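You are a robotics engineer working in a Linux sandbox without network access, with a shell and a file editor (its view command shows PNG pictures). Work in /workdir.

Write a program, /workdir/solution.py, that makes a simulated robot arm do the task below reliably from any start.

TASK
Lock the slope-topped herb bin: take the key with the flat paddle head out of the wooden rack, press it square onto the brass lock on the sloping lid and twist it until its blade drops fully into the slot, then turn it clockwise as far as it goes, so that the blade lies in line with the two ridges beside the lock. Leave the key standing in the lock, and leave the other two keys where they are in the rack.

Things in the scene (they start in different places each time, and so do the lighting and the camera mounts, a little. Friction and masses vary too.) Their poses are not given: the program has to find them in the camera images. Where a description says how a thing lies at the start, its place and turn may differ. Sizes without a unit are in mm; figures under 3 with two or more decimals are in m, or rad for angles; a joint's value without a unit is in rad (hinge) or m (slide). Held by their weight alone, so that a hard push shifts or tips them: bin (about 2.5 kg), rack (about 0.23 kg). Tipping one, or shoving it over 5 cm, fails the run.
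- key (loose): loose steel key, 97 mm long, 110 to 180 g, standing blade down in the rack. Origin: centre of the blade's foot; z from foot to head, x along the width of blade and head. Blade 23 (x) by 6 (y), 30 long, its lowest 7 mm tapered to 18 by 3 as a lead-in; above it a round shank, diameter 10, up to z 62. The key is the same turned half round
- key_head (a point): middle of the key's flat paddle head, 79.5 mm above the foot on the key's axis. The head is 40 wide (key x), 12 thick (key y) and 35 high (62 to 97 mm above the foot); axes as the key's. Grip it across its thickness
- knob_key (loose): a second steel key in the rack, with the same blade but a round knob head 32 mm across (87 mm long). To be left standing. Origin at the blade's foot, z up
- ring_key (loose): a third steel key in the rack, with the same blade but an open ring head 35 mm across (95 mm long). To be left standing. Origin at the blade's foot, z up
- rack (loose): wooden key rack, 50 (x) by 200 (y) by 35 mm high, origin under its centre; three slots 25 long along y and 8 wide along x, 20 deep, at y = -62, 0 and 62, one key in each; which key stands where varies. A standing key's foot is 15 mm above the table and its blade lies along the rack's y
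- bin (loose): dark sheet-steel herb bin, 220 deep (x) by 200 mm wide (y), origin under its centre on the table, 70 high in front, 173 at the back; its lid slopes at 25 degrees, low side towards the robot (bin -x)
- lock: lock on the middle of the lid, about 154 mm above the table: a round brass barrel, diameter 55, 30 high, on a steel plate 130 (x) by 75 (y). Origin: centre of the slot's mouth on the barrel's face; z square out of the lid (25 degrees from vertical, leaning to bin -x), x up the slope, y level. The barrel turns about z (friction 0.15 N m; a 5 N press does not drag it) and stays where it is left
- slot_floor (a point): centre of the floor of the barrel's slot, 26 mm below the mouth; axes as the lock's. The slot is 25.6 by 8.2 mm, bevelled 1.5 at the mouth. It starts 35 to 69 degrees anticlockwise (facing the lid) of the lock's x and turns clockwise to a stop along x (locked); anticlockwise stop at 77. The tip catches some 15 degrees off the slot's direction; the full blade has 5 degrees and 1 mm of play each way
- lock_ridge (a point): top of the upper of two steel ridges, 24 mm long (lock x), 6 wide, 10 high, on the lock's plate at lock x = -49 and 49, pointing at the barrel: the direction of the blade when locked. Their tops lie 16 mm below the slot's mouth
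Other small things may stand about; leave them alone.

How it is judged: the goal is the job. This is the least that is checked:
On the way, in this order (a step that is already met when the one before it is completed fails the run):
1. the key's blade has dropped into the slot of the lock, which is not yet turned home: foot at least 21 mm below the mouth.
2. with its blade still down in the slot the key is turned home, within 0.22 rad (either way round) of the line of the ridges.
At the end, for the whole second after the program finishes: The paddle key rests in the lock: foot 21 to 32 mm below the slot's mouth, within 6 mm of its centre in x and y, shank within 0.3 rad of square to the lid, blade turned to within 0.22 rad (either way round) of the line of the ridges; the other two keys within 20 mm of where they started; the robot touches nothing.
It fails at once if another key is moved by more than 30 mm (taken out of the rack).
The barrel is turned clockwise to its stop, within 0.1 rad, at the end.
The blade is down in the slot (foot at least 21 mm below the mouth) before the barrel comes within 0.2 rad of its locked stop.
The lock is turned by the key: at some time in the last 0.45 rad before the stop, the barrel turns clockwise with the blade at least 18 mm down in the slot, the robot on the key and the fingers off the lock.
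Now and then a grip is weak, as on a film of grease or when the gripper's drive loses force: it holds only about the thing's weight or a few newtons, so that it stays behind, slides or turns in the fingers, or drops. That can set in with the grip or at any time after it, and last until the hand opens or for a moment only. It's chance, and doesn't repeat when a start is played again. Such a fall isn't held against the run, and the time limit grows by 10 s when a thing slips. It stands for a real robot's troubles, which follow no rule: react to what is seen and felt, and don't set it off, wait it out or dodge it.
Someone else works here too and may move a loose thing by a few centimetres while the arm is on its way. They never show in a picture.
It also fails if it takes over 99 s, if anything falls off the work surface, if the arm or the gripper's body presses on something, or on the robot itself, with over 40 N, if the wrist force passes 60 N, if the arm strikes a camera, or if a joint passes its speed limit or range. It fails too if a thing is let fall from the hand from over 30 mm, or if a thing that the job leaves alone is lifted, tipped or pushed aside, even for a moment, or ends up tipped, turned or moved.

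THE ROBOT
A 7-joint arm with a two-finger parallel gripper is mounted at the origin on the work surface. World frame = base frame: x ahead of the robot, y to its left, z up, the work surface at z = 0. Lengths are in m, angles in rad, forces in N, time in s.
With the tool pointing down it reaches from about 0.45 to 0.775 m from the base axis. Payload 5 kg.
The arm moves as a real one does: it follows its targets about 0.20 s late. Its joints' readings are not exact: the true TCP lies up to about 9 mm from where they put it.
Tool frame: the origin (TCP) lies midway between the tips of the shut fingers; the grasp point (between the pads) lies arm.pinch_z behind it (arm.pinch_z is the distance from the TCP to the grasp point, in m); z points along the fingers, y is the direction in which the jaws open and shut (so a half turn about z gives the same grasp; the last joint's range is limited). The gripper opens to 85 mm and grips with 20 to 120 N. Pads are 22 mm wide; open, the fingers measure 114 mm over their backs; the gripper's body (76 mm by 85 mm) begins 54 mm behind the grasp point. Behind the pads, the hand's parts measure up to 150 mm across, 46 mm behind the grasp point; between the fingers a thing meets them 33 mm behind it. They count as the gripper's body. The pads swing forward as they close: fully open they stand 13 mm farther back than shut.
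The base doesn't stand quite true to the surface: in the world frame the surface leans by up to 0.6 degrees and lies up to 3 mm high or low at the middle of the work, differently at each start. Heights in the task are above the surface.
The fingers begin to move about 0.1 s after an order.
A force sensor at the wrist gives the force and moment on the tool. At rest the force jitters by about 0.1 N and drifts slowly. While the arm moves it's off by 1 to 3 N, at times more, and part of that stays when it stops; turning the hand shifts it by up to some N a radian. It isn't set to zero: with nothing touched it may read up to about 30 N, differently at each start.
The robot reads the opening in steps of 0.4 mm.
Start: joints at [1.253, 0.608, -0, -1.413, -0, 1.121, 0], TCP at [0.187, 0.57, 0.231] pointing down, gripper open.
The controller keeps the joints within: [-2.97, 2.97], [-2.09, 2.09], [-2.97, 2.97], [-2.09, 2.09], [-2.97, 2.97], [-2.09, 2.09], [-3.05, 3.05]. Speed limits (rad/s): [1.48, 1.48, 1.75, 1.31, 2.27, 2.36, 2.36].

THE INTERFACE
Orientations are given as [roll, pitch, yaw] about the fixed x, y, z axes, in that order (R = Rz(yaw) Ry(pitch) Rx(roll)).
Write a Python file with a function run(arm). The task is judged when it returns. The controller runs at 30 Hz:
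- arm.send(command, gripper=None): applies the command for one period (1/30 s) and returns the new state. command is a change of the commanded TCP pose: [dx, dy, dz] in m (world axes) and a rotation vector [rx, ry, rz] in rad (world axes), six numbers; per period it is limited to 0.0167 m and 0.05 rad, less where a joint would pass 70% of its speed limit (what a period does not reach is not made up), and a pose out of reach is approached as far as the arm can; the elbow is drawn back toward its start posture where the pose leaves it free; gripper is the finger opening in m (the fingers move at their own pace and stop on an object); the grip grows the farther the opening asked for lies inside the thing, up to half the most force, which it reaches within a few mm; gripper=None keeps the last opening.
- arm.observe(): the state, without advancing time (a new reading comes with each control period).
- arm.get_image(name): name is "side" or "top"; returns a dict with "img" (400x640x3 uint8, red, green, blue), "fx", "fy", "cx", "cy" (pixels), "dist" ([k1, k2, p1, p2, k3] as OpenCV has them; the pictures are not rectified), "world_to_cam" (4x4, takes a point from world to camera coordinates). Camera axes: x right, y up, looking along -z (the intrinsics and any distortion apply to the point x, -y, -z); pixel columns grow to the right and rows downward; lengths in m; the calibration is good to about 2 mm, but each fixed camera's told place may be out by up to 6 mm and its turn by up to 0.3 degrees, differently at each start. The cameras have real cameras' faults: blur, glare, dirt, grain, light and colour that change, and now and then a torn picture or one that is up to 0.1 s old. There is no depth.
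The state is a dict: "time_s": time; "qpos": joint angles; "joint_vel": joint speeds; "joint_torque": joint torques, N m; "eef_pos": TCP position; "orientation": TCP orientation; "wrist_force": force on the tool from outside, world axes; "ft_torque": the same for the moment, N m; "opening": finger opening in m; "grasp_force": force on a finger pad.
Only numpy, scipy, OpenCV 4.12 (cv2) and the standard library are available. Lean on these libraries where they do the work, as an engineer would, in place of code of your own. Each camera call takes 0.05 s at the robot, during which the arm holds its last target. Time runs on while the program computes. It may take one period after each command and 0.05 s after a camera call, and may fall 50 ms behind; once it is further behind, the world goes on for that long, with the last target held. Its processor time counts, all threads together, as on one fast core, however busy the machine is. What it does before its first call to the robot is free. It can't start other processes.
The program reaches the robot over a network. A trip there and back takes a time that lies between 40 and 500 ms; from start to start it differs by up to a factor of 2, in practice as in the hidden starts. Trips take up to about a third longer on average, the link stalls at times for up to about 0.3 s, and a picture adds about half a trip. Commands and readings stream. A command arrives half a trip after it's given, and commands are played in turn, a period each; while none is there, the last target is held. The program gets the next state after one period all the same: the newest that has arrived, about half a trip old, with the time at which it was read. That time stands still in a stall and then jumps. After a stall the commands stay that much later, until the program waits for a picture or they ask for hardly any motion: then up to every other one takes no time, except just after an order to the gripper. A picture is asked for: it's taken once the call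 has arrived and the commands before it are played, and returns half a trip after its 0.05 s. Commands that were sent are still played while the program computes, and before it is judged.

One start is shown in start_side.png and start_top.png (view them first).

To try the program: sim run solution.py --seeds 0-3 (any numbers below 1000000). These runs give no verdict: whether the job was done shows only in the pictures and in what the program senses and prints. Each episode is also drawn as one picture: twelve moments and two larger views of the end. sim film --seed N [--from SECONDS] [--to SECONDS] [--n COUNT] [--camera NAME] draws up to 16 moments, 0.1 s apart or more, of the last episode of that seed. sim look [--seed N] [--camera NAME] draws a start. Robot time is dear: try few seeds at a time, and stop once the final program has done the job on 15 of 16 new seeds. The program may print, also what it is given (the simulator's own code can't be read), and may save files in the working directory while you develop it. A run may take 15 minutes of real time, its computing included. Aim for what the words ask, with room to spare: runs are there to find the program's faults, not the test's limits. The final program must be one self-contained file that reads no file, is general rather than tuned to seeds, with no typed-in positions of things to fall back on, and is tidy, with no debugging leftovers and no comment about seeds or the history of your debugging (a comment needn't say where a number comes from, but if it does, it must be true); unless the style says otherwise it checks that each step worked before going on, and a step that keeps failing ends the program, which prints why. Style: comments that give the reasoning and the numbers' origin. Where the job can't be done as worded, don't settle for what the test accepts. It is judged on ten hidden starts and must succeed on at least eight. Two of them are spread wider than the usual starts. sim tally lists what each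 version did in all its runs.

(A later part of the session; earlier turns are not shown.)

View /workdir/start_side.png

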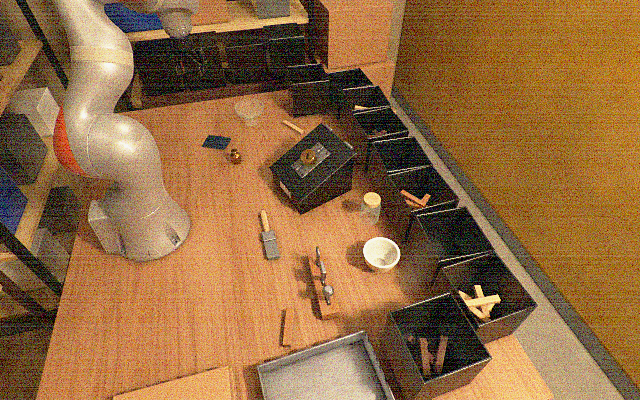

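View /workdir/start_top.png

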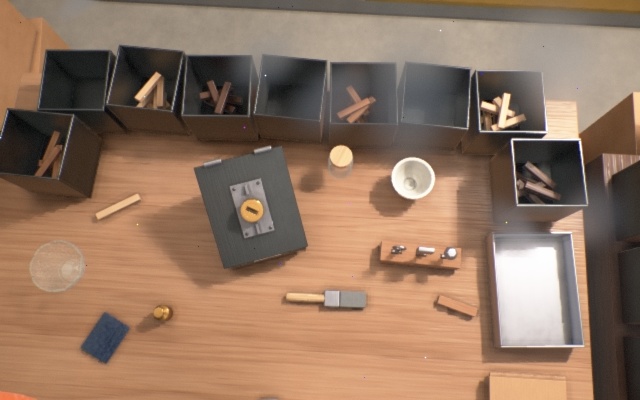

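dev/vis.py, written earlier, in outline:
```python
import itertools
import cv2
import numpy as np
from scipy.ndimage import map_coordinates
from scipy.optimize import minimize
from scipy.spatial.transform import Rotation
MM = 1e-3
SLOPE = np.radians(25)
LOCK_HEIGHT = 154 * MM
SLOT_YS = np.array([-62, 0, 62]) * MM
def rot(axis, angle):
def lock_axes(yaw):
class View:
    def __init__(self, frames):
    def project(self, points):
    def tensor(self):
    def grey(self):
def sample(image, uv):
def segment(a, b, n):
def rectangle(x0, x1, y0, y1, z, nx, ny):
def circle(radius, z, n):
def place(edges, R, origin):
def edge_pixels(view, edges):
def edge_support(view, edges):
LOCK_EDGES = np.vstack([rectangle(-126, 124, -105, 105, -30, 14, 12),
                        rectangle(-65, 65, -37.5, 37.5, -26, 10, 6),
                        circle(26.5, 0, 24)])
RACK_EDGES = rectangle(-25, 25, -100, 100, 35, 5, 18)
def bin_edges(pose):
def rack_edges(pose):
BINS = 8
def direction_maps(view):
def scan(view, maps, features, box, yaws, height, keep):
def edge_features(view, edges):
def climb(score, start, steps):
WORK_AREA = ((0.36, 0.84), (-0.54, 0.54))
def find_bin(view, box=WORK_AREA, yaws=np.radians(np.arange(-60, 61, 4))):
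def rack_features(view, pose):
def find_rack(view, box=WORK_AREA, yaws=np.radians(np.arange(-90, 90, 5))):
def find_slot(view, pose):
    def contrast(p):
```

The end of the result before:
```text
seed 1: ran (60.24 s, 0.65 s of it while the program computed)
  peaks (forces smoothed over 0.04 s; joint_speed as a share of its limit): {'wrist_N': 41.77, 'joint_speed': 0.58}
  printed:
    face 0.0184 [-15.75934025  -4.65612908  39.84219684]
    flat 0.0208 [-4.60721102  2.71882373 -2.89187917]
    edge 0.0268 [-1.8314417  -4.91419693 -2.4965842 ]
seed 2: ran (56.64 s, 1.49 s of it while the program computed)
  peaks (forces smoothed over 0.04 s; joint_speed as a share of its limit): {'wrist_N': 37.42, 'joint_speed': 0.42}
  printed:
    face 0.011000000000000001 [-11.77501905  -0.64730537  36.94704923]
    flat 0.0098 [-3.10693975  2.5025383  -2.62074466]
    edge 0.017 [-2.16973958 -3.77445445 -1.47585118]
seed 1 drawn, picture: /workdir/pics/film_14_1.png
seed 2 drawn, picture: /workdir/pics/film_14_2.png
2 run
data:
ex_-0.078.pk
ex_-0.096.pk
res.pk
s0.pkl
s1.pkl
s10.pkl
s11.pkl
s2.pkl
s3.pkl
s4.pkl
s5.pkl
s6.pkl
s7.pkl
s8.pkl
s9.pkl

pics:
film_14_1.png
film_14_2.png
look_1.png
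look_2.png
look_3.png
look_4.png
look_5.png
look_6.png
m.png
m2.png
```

```bash
cd /workdir; cat > dev/pl.py <<'E'
import cv2,numpy as np
def plot(t,panels,fn,tags=None,W=1800,H=220):
    out=[];t=np.array(t)
    for name,y in panels:
        y=np.array(y,float).reshape(len(t),-1);im=np.full((H,W,3),255,np.uint8);lo,hi=np.nanmin(y),np.nanmax(y)+1e-9
        X=(t-t[0])/(t[-1]-t[0])*(W-70)+60
        for v in np.linspace(lo,hi,5):
            yy=int(H-15-(v-lo)/(hi-lo)*(H-30));cv2.line(im,(60,yy),(W,yy),(225,)*3);cv2.putText(im,'%.3g'%v,(0,yy),0,.4,(0,0,0))
        for s in range(int(t[0])+1,int(t[-1])+1):
            x=int((s-t[0])/(t[-1]-t[0])*(W-70)+60);cv2.line(im,(x,0),(x,H),(235,)*3);cv2.putText(im,str(s),(x,H-2),0,.35,(0,0,0))
        for k in range(y.shape[1]): cv2.polylines(im,[np.c_[X,H-15-(y[:,k]-lo)/(hi-lo)*(H-30)].astype(np.int32)],False,[(0,0,255),(0,160,0),(255,0,0),(0,0,0)][k%4],1,cv2.LINE_AA)
        cv2.putText(im,name,(70,12),0,.5,(0,0,0))
        if tags and not out:
            for i in range(1,len(t)):
                if tags[i]!=tags[i-1]: cv2.putText(im,tags[i],(int(X[i]),28+12*(i%3)),0,.4,(150,0,150))
        out.append(im)
    cv2.imwrite(fn,np.vstack(out))
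E
cat > dev/t4.py <<'E'
import sys,pickle;sys.path.insert(0,'dev')
from vis import *;from pl import plot
log,pics=pickle.load(open('data/ex_-0.096.pk','rb'))
A=lambda k,l:np.array([x[k] for x in l])
for fn,l in(('m',[x for x in log if x['time_s']<32]),('m2',[x for x in log if x['time_s']>=37])):
    R=A('cR',l);tool=lambda v:np.einsum('nij,ni->nj',R,v-v[0])
    er=(Rotation.from_euler('xyz',A('orientation',l))*Rotation.from_matrix(R).inv()).as_rotvec()
    plot(A('time_s',l),[('F tool',np.clip(tool(A('wrist_force',l)),-8,8)),('M tool',np.clip(tool(A('ft_torque',l)),-1,1)),('err mm',np.clip(np.einsum('nij,ni->nj',R,A('eef_pos',l)-A('cp',l))*1e3,-4,4)),('rot err',np.clip(er,-.01,.01)),('open',A('opening',l)*1e3),('gf',A('grasp_force',l)),('tau',np.clip(A('joint_torque',l)[:,4:],-5,5))],f'pics/{fn}.png',[x['tag'] for x in l])
rows=[]
for f in('ex_-0.096','ex_-0.078'):
  log,pics=pickle.load(open(f'data/{f}.pk','rb'))
  for c in('top','side'):
    row=[]
    for n in('high','hover85','hover0','down','up','lock60'):
        v=View(pics[n][c]);p=pics[n]['st']['eef_pos'];K=3 if c=='top' else 4;h=168//K
        u=v.project(p-(0,0,.03)).astype(int)-h
        im=cv2.resize(np.pad(v.img,((50,50),(50,50),(0,0)))[u[1]+50:u[1]+50+2*h,u[0]+50:u[0]+50+2*h,::-1].astype(np.uint8),None,fx=K,fy=K,interpolation=cv2.INTER_CUBIC)
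        cv2.circle(im,tuple(np.rint((v.project(p)-u+.5)*K-.5).astype(int).tolist()),2,(0,255,0),-1);row.append(im)
    rows.append(np.hstack(row))
cv2.imwrite('pics/m3.png',np.vstack(rows))
E
python3 dev/t4.py
```

View /workdir/pics/m.png

View /workdir/pics/m2.png

View /workdir/pics/m3.png

View /workdir/pics/film_14_1.png

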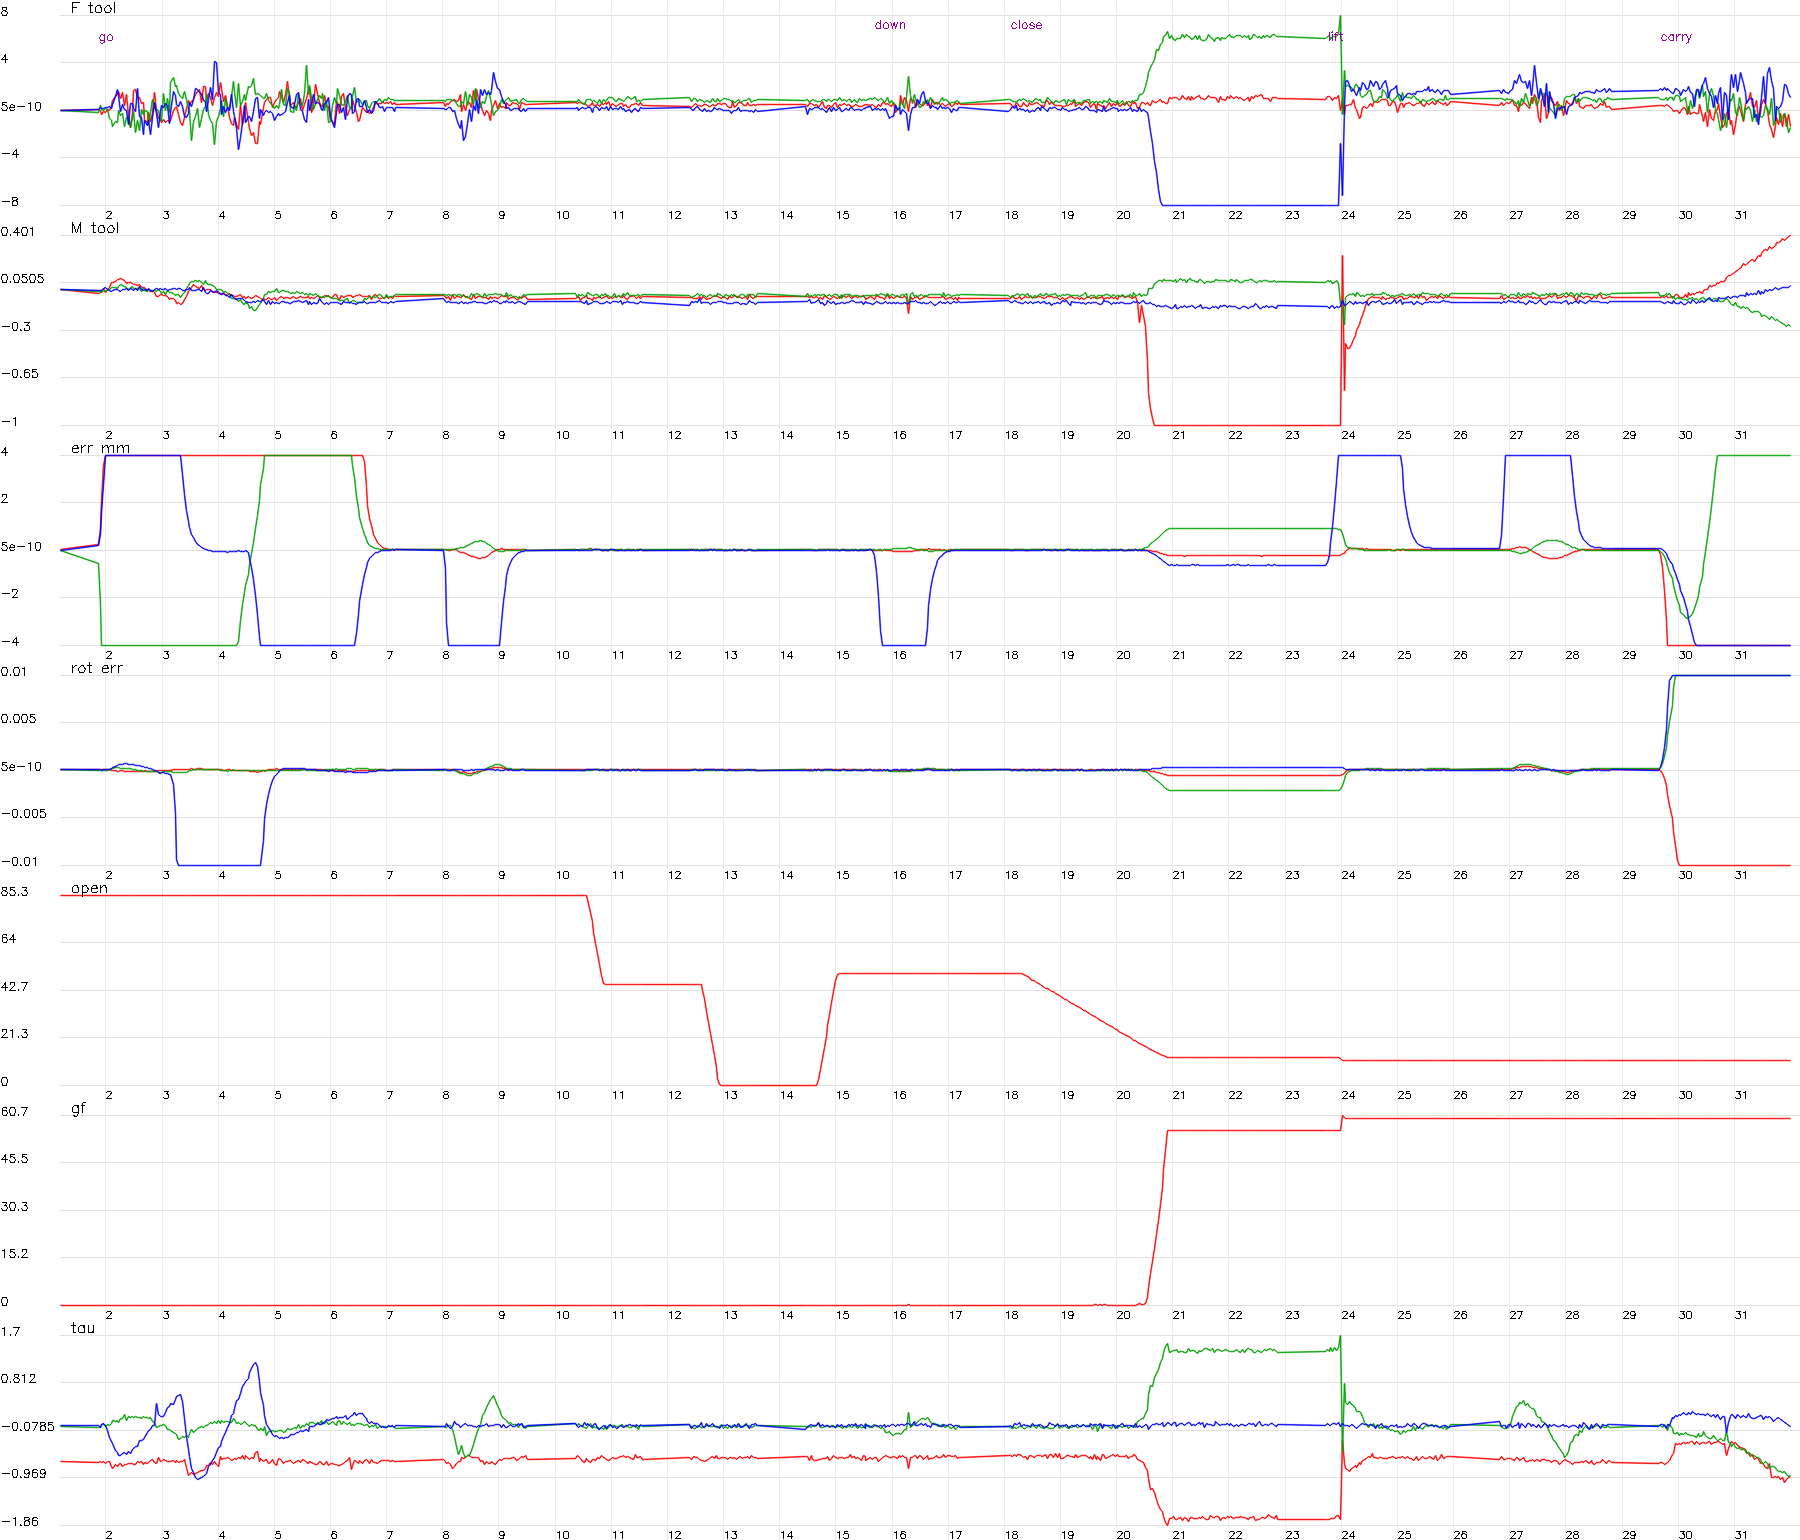

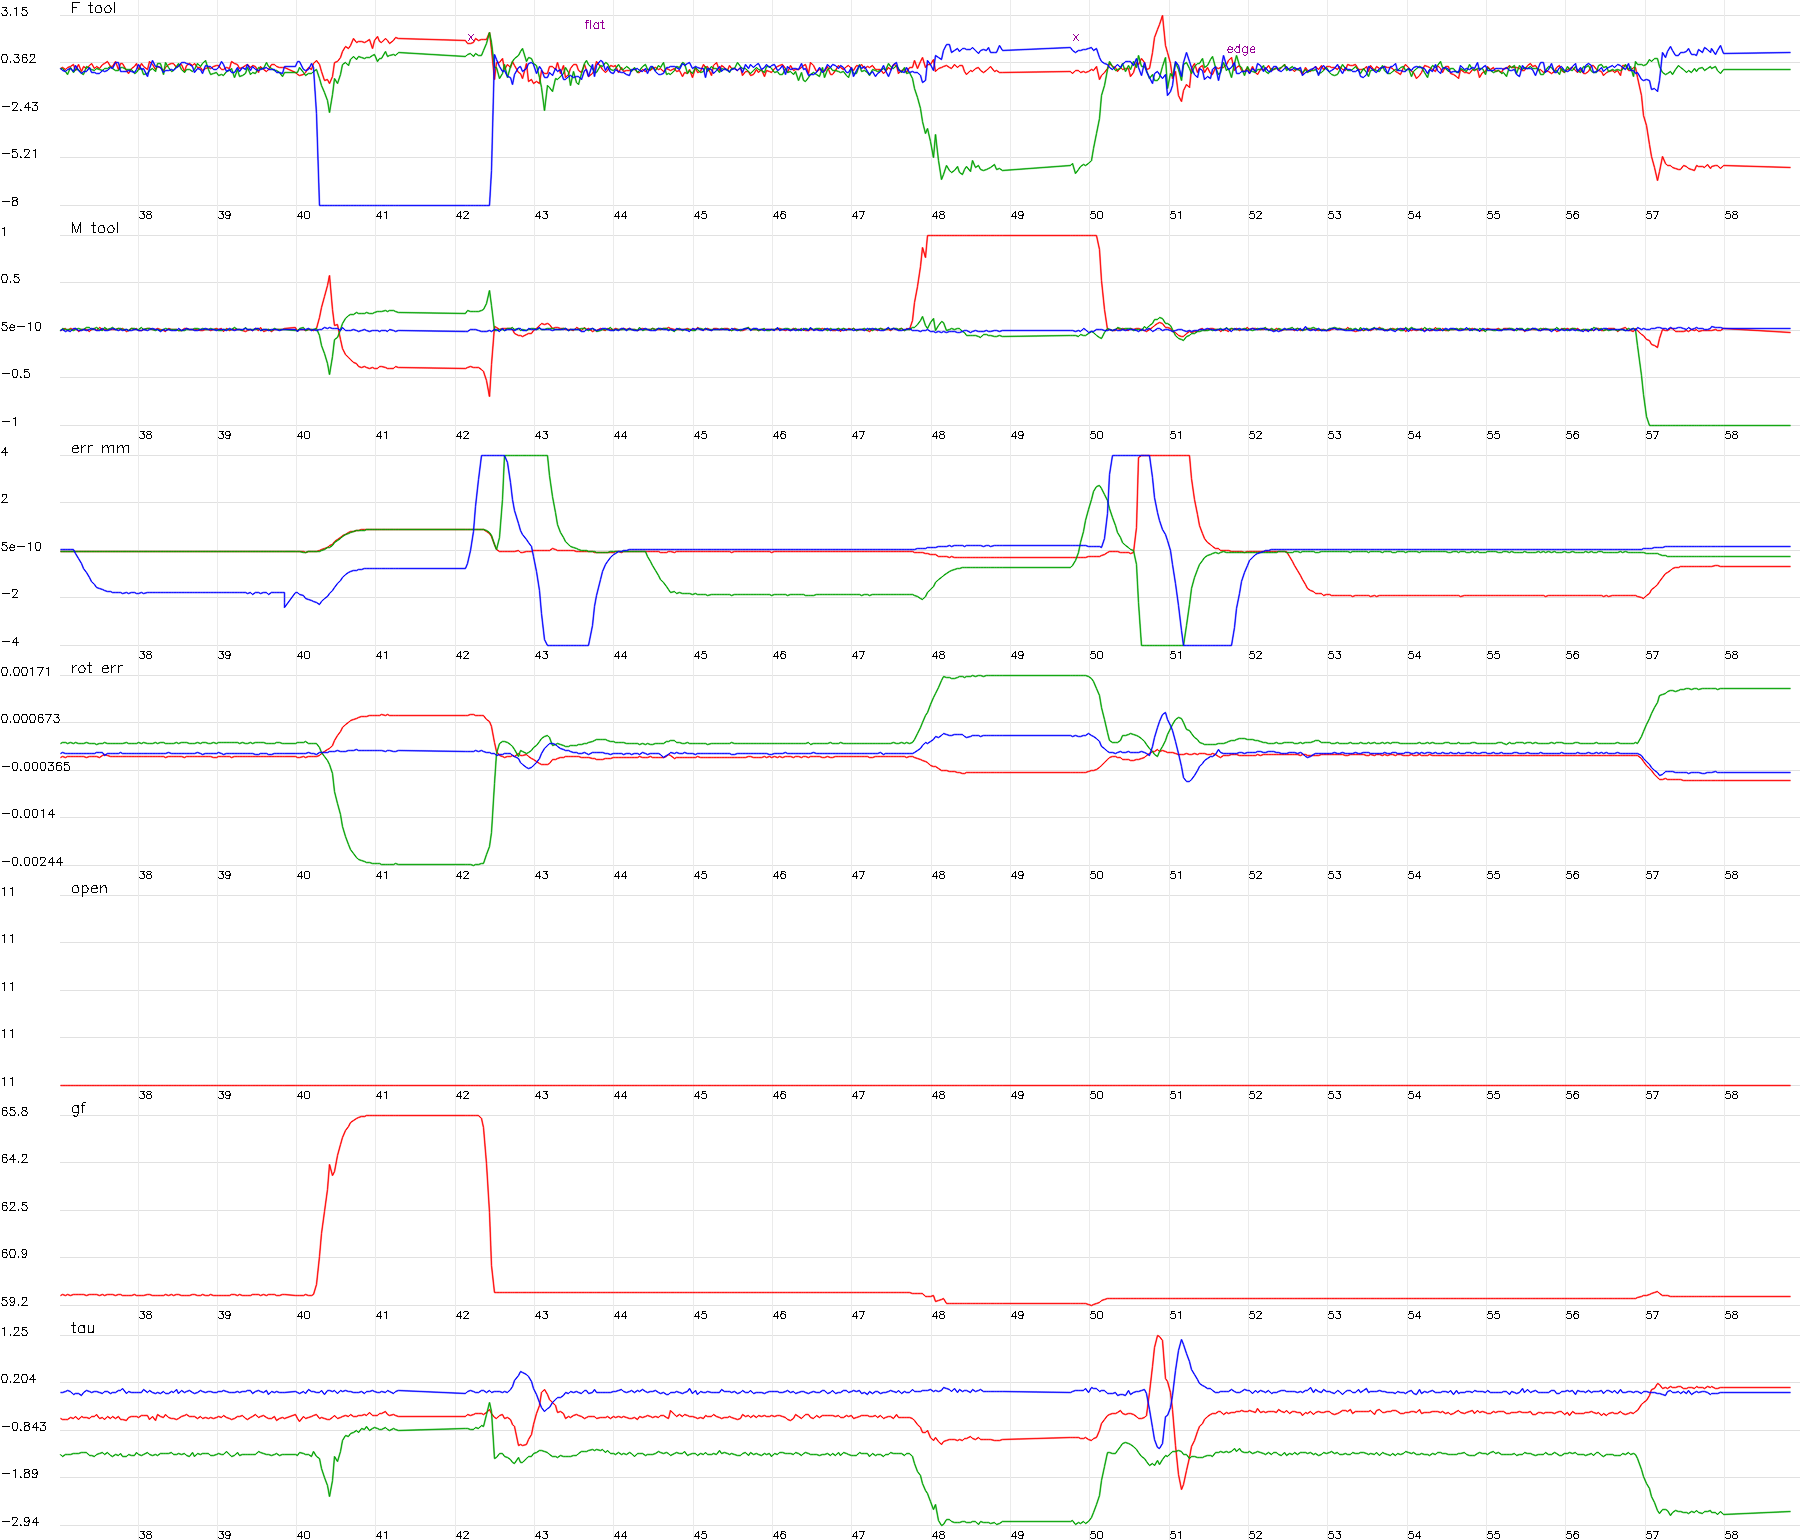

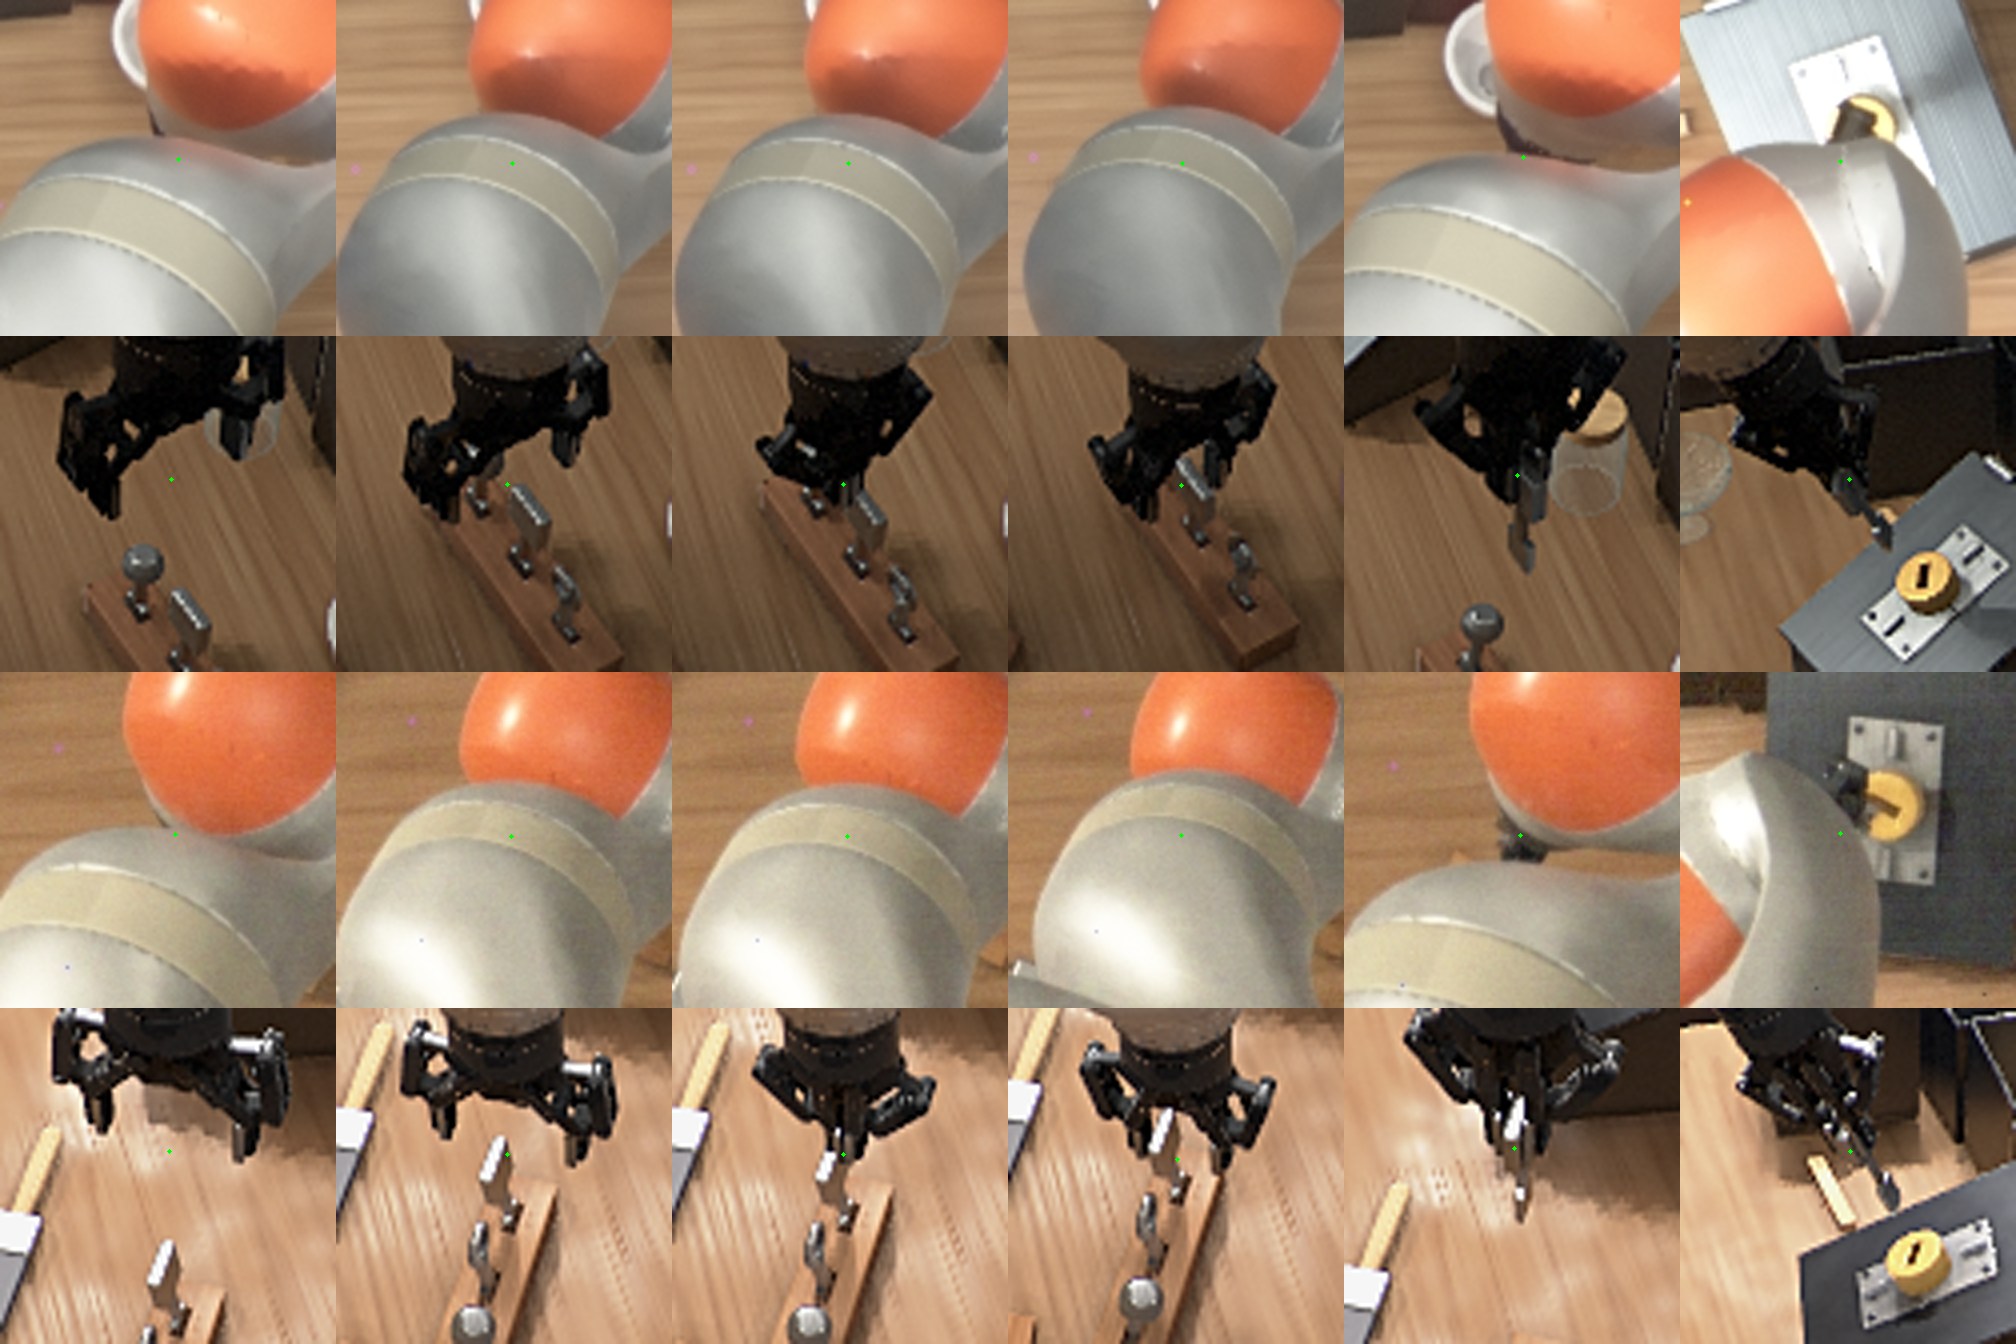

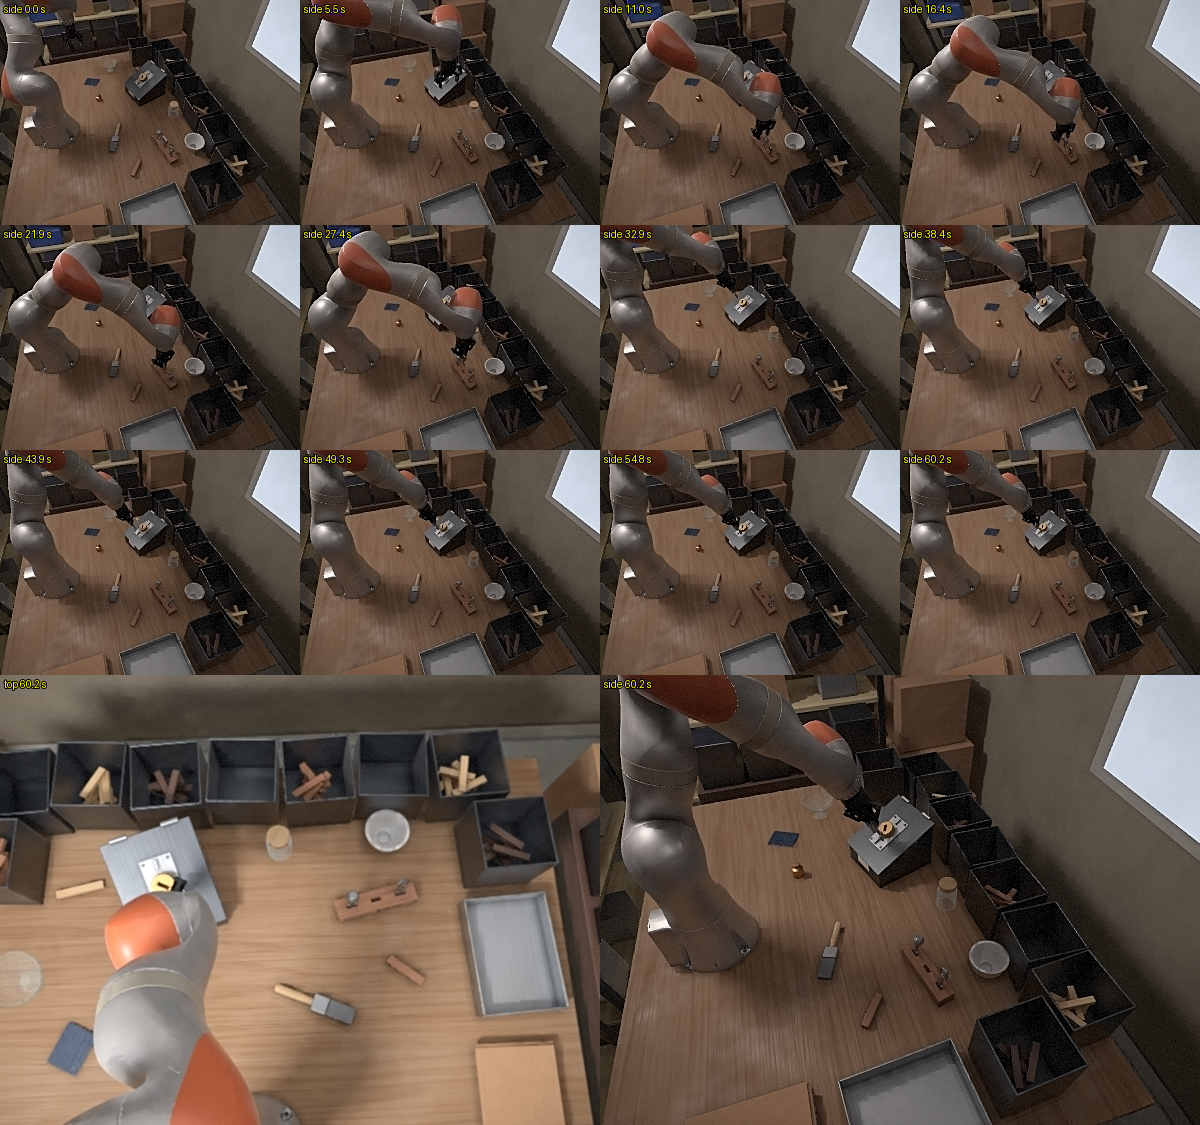

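```bash
cd /workdir; cat > dev/t5.py <<'E'
import sys,pickle;sys.path.insert(0,'dev')
from vis import *
np.set_printoptions(precision=3,suppress=True,linewidth=170)
for f in('ex_-0.096','ex_-0.078'):
    log,pics=pickle.load(open(f'data/{f}.pk','rb'))
    A=lambda k,l:np.array([x[k] for x in l])
    for n,p in pics.items():
        s=p['st'];R=p['c'][1];print(n.ljust(8),s['wrist_force'],R.T@s['ft_torque'],s['qpos'],'%.3f'%np.linalg.norm(s['eef_pos']-.3*R[:,2]-(0,0,.36)))
    for tag in('face','flat','edge'):
        l=[x for x in log if x['tag']==tag];R=l[0]['cR'];F=A('wrist_force',l)@R;M=A('ft_torque',l)@R;P=A('eef_pos',l)@R*1e3;C=A('cp',l)@R*1e3
        F-=F[15:40].mean(0);M-=M[15:40].mean(0);print(tag,'noise',F[28:55].std(0),M[28:55].std(0),'end',F[-12:].mean(0),M[-12:].mean(0))
        if f=='ex_-0.096':
          ax={'face':2,'flat':1,'edge':0}[tag]
          for i in range(len(l)-37,len(l)-20): print('   %.3f %.2f %.2f'%(l[i]['time_s'],C[i,ax]-C[-1,ax],P[i,ax]-C[-1,ax]),F[i],M[i])
    l=[x for x in log if x['tag']=='close'];R=l[0]['cR'];F=A('wrist_force',l)@R;M=A('ft_torque',l)@R;F-=F[:20].mean(0);M-=M[:20].mean(0)
    for i in range(40,96,2):print('  ',l[i]['g'] and round(l[i]['g']*1e3,1),round(l[i]['opening']*1e3,1),round(l[i]['grasp_force'],2),F[i],M[i])
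E
python3 dev/t5.py
```

```text
start    [  2.149 -13.     -5.906] [ 0.01  -0.143  0.158] [ 1.253  0.608  0.    -1.413  0.     1.121 -0.   ] 0.624
high     [  2.787 -12.19   -6.011] [ 0.039 -0.156  0.087] [-0.448  0.693 -0.072 -1.234  0.049  1.216 -2.321] 0.669
hover85  [  2.676 -12.252  -6.02 ] [ 0.019 -0.15   0.067] [-0.468  0.828 -0.036 -1.327  0.032  0.988 -2.311] 0.646
hover45  [  3.105 -12.494  -6.124] [ 0.025 -0.16   0.041] [-0.477  0.828 -0.023 -1.327  0.02   0.988 -2.303] 0.646
hover0   [  2.8   -12.376  -6.183] [ 0.027 -0.168  0.066] [-0.482  0.828 -0.014 -1.327  0.012  0.988 -2.299] 0.646
down     [  2.869 -12.244  -5.745] [ 0.014 -0.161  0.074] [-0.487  0.887 -0.005 -1.338  0.004  0.917 -2.294] 0.643
grip     [  7.842 -10.738   4.924] [-1.574 -0.064  0.028] [-0.49   0.887 -0.    -1.337  0.001  0.916 -2.291] 0.644
lift     [  2.986 -12.394  -7.519] [ 0.015 -0.151  0.06 ] [-0.49   0.817 -0.    -1.323  0.     1.002 -2.291] 0.647
up       [  3.075 -12.415  -7.513] [ 0.026 -0.143  0.067] [-0.49   0.649 -0.    -1.155  0.     1.337 -2.291] 0.687
lock60   [  1.251 -13.549  -7.321] [ 0.433 -0.526  0.161] [ 0.274  0.242  0.037 -1.933 -0.012  0.531 -0.811] 0.466
lock15   [  1.227 -13.421  -6.881] [ 0.442 -0.537  0.165] [ 0.313  0.33   0.023 -1.955 -0.036  0.42  -0.767] 0.459
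face     [-14.736 -18.053  32.698] [ 0.028 -0.364  0.138] [ 0.325  0.373  0.008 -1.946 -0.027  0.385 -0.775] 0.463
flat     [ -2.861 -11.006 -10.135] [ 2.06  -0.597  0.148] [ 0.351  0.388 -0.006 -1.961 -0.03   0.358 -0.757] 0.456
edge     [ -0.28  -18.509  -9.771] [ 0.408 -2.15   0.172] [ 0.239  0.388  0.028 -1.961  0.032  0.358 -0.894] 0.456
face noise [0.175 0.114 0.214] [0.009 0.01  0.007] end [  1.545   0.819 -43.033] [-0.4    0.183 -0.01 ]
   40.108 -1.00 -3.02 [-0.35  -0.325 -0.016] [-0.007 -0.01  -0.   ]
   40.150 -0.80 -2.87 [-0.001 -0.225  0.006] [-0.    -0.004  0.01 ]
   40.183 -0.60 -2.73 [-0.136 -0.205  0.377] [ 0.001 -0.002 -0.003]
   40.217 -0.40 -2.58 [ 0.183 -0.079  0.167] [-0.012 -0.004  0.001]
   40.250 -0.20 -2.42 [ 0.362  0.03  -2.576] [ 0.011  0.005 -0.003]
   40.283 0.00 -2.28 [ 0.173 -0.518 -8.794] [ 0.127 -0.069  0.007]
   40.317 0.00 -2.17 [ -0.274  -0.916 -14.38 ] [ 0.232 -0.169  0.006]
   40.350 0.00 -2.06 [ -0.772  -1.307 -19.624] [ 0.348 -0.259  0.025]
   40.383 0.00 -1.94 [ -0.712  -1.77  -25.254] [ 0.466 -0.357  0.012]
   40.417 0.00 -1.83 [ -0.958  -2.488 -30.754] [ 0.568 -0.479  0.027]
   40.450 0.00 -1.71 [ -0.563  -1.419 -28.975] [ 0.207 -0.291  0.012]
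   40.483 0.00 -1.56 [  0.25   -0.526 -30.166] [ 0.046 -0.11   0.011]
   40.517 0.00 -1.41 [  0.348  -0.802 -34.103] [ 0.054 -0.085  0.01 ]
   40.550 0.00 -1.27 [  0.553  -0.246 -36.152] [-0.104 -0.007 -0.011]
   40.583 0.00 -1.15 [  0.921   0.323 -37.457] [-0.2    0.061  0.018]
   40.617 0.00 -1.04 [  1.204   0.439 -39.147] [-0.263  0.109 -0.005]
   40.650 0.00 -0.97 [  1.07    0.239 -40.416] [-0.295  0.141 -0.007]
flat noise [0.201 0.194 0.207] [0.007 0.007 0.007] end [ 0.014 -5.827  1.137] [ 1.617 -0.068 -0.012]
   47.725 -1.00 -2.86 [ 0.155 -0.223 -0.179] [-0.002  0.002  0.016]
   47.758 -0.80 -2.67 [ 0.152 -0.553 -0.124] [ 0.097  0.014 -0.007]
   47.792 -0.60 -2.51 [ 0.599 -1.152 -0.152] [ 0.286  0.023 -0.004]
   47.825 -0.40 -2.37 [ 0.136 -1.691 -0.194] [ 0.453  0.055 -0.004]
   47.858 -0.20 -2.22 [ 0.514 -2.356 -0.365] [ 0.659  0.092 -0.019]
   47.892 0.00 -2.09 [ 0.744 -3.091 -0.758] [ 0.86   0.135 -0.009]
   47.925 0.00 -1.96 [ 0.184 -3.824 -0.645] [ 0.759  0.045 -0.011]
   47.958 0.00 -1.79 [ 0.382 -3.5    0.562] [1.018 0.011 0.006]
   47.992 0.00 -1.65 [ 0.371 -4.292  0.318] [ 1.249  0.07  -0.019]
   48.025 0.00 -1.53 [ 0.665 -5.219 -0.065] [ 1.474  0.112 -0.017]
   48.058 0.00 -1.38 [-0.076 -3.851  0.808] [ 1.314 -0.015 -0.033]
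   48.092 0.00 -1.23 [ 0.131 -5.392  0.709] [ 1.625  0.04  -0.023]
   48.125 0.00 -1.14 [ 0.187 -6.487  0.584] [ 1.816  0.077 -0.027]
   48.158 0.00 -1.07 [ 0.212 -6.218  1.092] [ 1.717  0.068 -0.015]
   48.192 0.00 -0.97 [ 0.324 -5.68   1.472] [ 1.619 -0.01  -0.03 ]
   48.225 0.00 -0.90 [ 0.164 -5.951  1.499] [ 1.635 -0.004 -0.015]
   48.258 0.00 -0.85 [ 0.095 -6.075  1.023] [ 1.658  0.006 -0.018]
edge noise [0.14  0.157 0.196] [0.009 0.009 0.01 ] end [-5.738  0.038  1.094] [-0.009 -1.619  0.016]
   56.817 -1.00 -2.91 [-0.098  0.179 -0.03 ] [-0.009 -0.004  0.003]
   56.850 -0.80 -2.71 [ 0.053 -0.383 -0.067] [-0.017  0.007  0.014]
   56.883 -0.60 -2.52 [ 0.069  0.514 -0.22 ] [ 0.013 -0.005 -0.004]
   56.908 -0.40 -2.37 [-0.49   0.289 -0.194] [-0.012 -0.175  0.02 ]
   56.950 -0.20 -2.19 [-1.575  0.322 -0.578] [-0.049 -0.494  0.005]
   56.983 0.00 -2.06 [-2.756  0.237 -0.653] [-0.066 -0.692  0.014]
   57.017 0.00 -1.94 [-3.307  0.315 -0.583] [-0.109 -0.925  0.005]
   57.050 0.00 -1.82 [-4.461  0.635 -0.655] [-0.111 -1.132  0.008]
   57.083 0.00 -1.68 [-5.144  0.523 -1.188] [-0.151 -1.363  0.016]
   57.117 0.00 -1.56 [-5.804  0.668 -1.113] [-0.163 -1.58   0.013]
   57.150 0.00 -1.43 [-6.532  0.693 -1.305] [-0.19  -1.804  0.021]
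   57.183 0.00 -1.31 [-6.006  0.177 -0.62 ] [-0.097 -1.732  0.024]
   57.217 0.00 -1.14 [-5.157 -0.134  1.002] [-0.003 -1.527  0.011]
   57.250 0.00 -0.99 [-5.558 -0.278  0.692] [-0.014 -1.6    0.019]
   57.275 0.00 -0.93 [-5.678 -0.23   1.082] [-0.011 -1.637  0.005]
   57.317 0.00 -0.85 [-5.69  -0.098  1.331] [ 0.012 -1.6    0.029]
   57.350 0.00 -0.80 [-5.781 -0.256  1.106] [ 0.009 -1.62   0.01 ]
   30.0 33.3 0.0 [0.244 0.049 0.239] [-0.01   0.018 -0.015]
   29.0 32.2 0.0 [-0.012  0.082 -0.069] [ 0.001 -0.006 -0.   ]
   28.0 31.2 0.0 [-0.023 -0.062 -0.129] [-0.001 -0.002 -0.004]
   27.0 30.1 0.0 [-0.443 -0.062 -0.295] [-0.004 -0.02   0.003]
   26.0 29.0 0.0 [-0.06  -0.089 -0.12 ] [ 0.     0.002 -0.014]
   25.0 28.3 0.0 [-0.053 -0.017  0.27 ] [-0.014  0.002  0.011]
   24.0 27.3 0.0 [-0.12  -0.117 -0.075] [0.003 0.003 0.008]
   23.0 26.2 0.0 [-0.206 -0.098  0.098] [ 0.007 -0.012 -0.018]
   22.0 25.1 0.0 [-0.062 -0.145  0.108] [-0.    -0.005 -0.009]
   21.0 24.1 0.0 [-0.103 -0.298 -0.188] [ 0.008 -0.004 -0.007]
   20.0 23.0 0.0 [ 0.044  0.032 -0.062] [0.012 0.007 0.001]
   19.0 22.3 0.0 [ 0.233 -0.258 -0.101] [ 0.006 -0.009 -0.007]
   18.0 21.2 0.0 [-0.14  -0.164  0.171] [-0.001  0.005 -0.009]
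   17.0 20.2 0.0 [ 0.067 -0.075  0.027] [0.001 0.019 0.007]
   16.0 19.1 0.06 [-0.338  0.029 -0.217] [-0.037  0.     0.007]
   15.0 18.1 0.16 [ 0.13   0.49  -0.212] [-0.057 -0.012  0.009]
   14.0 17.3 0.47 [ 0.012  1.221 -0.154] [-0.213 -0.004 -0.007]
   13.0 16.3 5.62 [ 0.012  2.35  -0.685] [-0.703  0.05  -0.01 ]
   12.0 15.6 13.74 [ 0.319  3.132 -2.912] [-0.89   0.049 -0.017]
   11.0 14.5 22.45 [ 0.205  4.317 -5.302] [-1.165  0.094 -0.027]
   10.0 13.8 32.13 [ 0.436  4.707 -7.79 ] [-1.372  0.112 -0.028]
   9.0 13.1 43.12 [  0.259   5.378 -10.073] [-1.557  0.12  -0.028]
   None 12.4 55.87 [  0.077   5.869 -11.398] [-1.784  0.108 -0.029]
   None 12.4 55.74 [  0.48    5.527 -10.832] [-1.622  0.106 -0.043]
   None 12.4 55.74 [  0.624   5.04  -11.129] [-1.618  0.117 -0.019]
   None 12.4 55.74 [  0.419   5.206 -10.902] [-1.582  0.109 -0.045]
   None 12.4 55.74 [  0.78    5.581 -10.893] [-1.593  0.108 -0.037]
   None 12.4 55.74 [  0.433   5.597 -11.18 ] [-1.604  0.097 -0.035]
start    [ -0.809  -5.257 -20.135] [0.309 0.077 0.058] [ 1.253  0.608 -0.    -1.413  0.     1.121  0.   ] 0.624
high     [ -0.797  -5.374 -20.152] [0.311 0.075 0.059] [-0.402  0.465 -0.14  -1.61   0.072  1.072 -1.596] 0.569
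hover85  [ -0.557  -5.445 -20.009] [0.338 0.062 0.072] [-0.453  0.632 -0.071 -1.699  0.058  0.813 -1.585] 0.542
hover45  [ -0.677  -5.363 -20.259] [0.32  0.092 0.075] [-0.472  0.631 -0.046 -1.699  0.038  0.812 -1.569] 0.542
hover0   [ -0.731  -5.231 -20.071] [0.33  0.087 0.069] [-0.484  0.631 -0.03  -1.699  0.025  0.812 -1.559] 0.542
down     [ -0.747  -5.302 -19.787] [0.321 0.07  0.066] [-0.498  0.703 -0.011 -1.71   0.01   0.729 -1.548] 0.538
grip     [ -1.144  -5.367 -17.541] [0.508 0.042 0.072] [-0.504  0.703 -0.002 -1.71   0.002  0.729 -1.541] 0.538
lift     [ -0.685  -5.402 -21.298] [0.31  0.062 0.075] [-0.505  0.618 -0.001 -1.696  0.001  0.828 -1.541] 0.543
up       [ -0.601  -5.291 -21.538] [0.324 0.07  0.092] [-0.505  0.404 -0.001 -1.537  0.     1.202 -1.54 ] 0.590
lock60   [ -0.989  -5.489 -21.321] [ 0.777 -0.117  0.133] [ 0.326  0.347 -0.029 -1.788 -0.324  0.643 -0.472] 0.514
lock15   [ -0.808  -5.286 -21.43 ] [ 0.782 -0.109  0.119] [ 0.377  0.43  -0.088 -1.811 -0.33   0.539 -0.44 ] 0.506
face     [-11.735  -5.853  15.933] [-1.094 -0.09   0.167] [ 0.42   0.455 -0.149 -1.805 -0.28   0.512 -0.479] 0.509
flat     [ -3.868  -2.892 -23.534] [ 2.048 -0.087  0.112] [ 0.483  0.469 -0.193 -1.842 -0.277  0.473 -0.447] 0.496
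edge     [ -3.011  -9.011 -22.365] [ 0.837 -1.327  0.128] [ 0.361  0.443 -0.171 -1.853 -0.224  0.461 -0.595] 0.492
face noise [0.167 0.175 0.184] [0.007 0.008 0.008] end [ -0.437   6.309 -38.095] [-1.868  0.047  0.031]
flat noise [0.198 0.139 0.121] [0.011 0.01  0.008] end [ 0.115 -4.655  0.791] [ 1.28   0.041 -0.015]
edge noise [0.201 0.16  0.126] [0.009 0.009 0.008] end [-4.408 -0.259  0.648] [ 0.053 -1.214  0.   ]
   30.0 35.8 0.0 [ 0.016  0.078 -0.133] [ 0.002 -0.005 -0.004]
   29.0 34.7 0.0 [-0.01   0.127 -0.103] [ 0.005  0.007 -0.004]
   28.0 33.6 0.0 [-0.304 -0.24   0.025] [-0.006  0.001 -0.007]
   27.0 32.6 0.0 [ 0.049 -0.02  -0.003] [ 0.012 -0.008  0.008]
   26.0 31.5 0.0 [-0.027 -0.014  0.208] [-0.015 -0.006 -0.01 ]
   25.0 30.8 0.0 [-0.062 -0.006  0.048] [ 0.009 -0.004  0.002]
   24.0 29.7 0.0 [-0.084  0.185  0.15 ] [-0.016  0.002  0.008]
   23.0 28.7 0.0 [0.133 0.161 0.208] [0.007 0.001 0.005]
   22.0 27.6 0.01 [-0.143 -0.091  0.352] [ 0.003 -0.013 -0.005]
   21.0 26.5 0.0 [-0.327 -0.021  0.198] [-0.01  -0.004 -0.006]
   20.0 25.5 0.0 [ 0.087 -0.006  0.093] [ 0.017 -0.012  0.009]
   19.0 24.8 0.01 [-0.251  0.078  0.146] [ 0.011 -0.007  0.003]
   18.0 23.7 0.0 [0.081 0.011 0.036] [ 0.013 -0.011  0.004]
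   17.0 22.7 0.0 [-0.358 -0.042 -0.144] [ 0.002  0.009 -0.003]
   16.0 21.6 0.0 [-0.045  0.008  0.129] [-0.001  0.001 -0.019]
   15.0 20.5 0.0 [-0.094 -0.013  0.053] [ 0.013 -0.006  0.017]
   14.0 19.5 0.0 [-0.165  0.022 -0.036] [ 0.005 -0.005  0.001]
   13.0 18.8 0.05 [-0.047 -0.036  0.087] [ 0.023 -0.018  0.01 ]
   12.0 17.7 0.03 [-0.088  0.028 -0.032] [-0.    -0.01   0.008]
   11.0 16.6 0.0 [-0.198 -0.088  0.038] [-0.004  0.003 -0.008]
   10.0 15.6 0.01 [-0.204 -0.233  0.152] [0.012 0.002 0.007]
   9.0 14.5 0.03 [-0.376 -0.328  0.046] [0.007 0.005 0.003]
   None 13.5 0.0 [0.079 0.085 0.287] [0.004 0.    0.004]
   None 12.7 3.66 [-0.383 -1.423 -0.694] [ 0.331 -0.077 -0.009]
   None 11.7 12.23 [-0.047  0.318  0.233] [ 0.015 -0.007  0.016]
   None 11.3 39.06 [-0.189 -0.42  -1.487] [ 0.132 -0.021  0.009]
   None 11.0 59.04 [-0.214 -0.43  -2.643] [ 0.196 -0.037  0.009]
   None 11.0 59.03 [-0.163 -0.421 -1.999] [ 0.177 -0.016  0.002]
```

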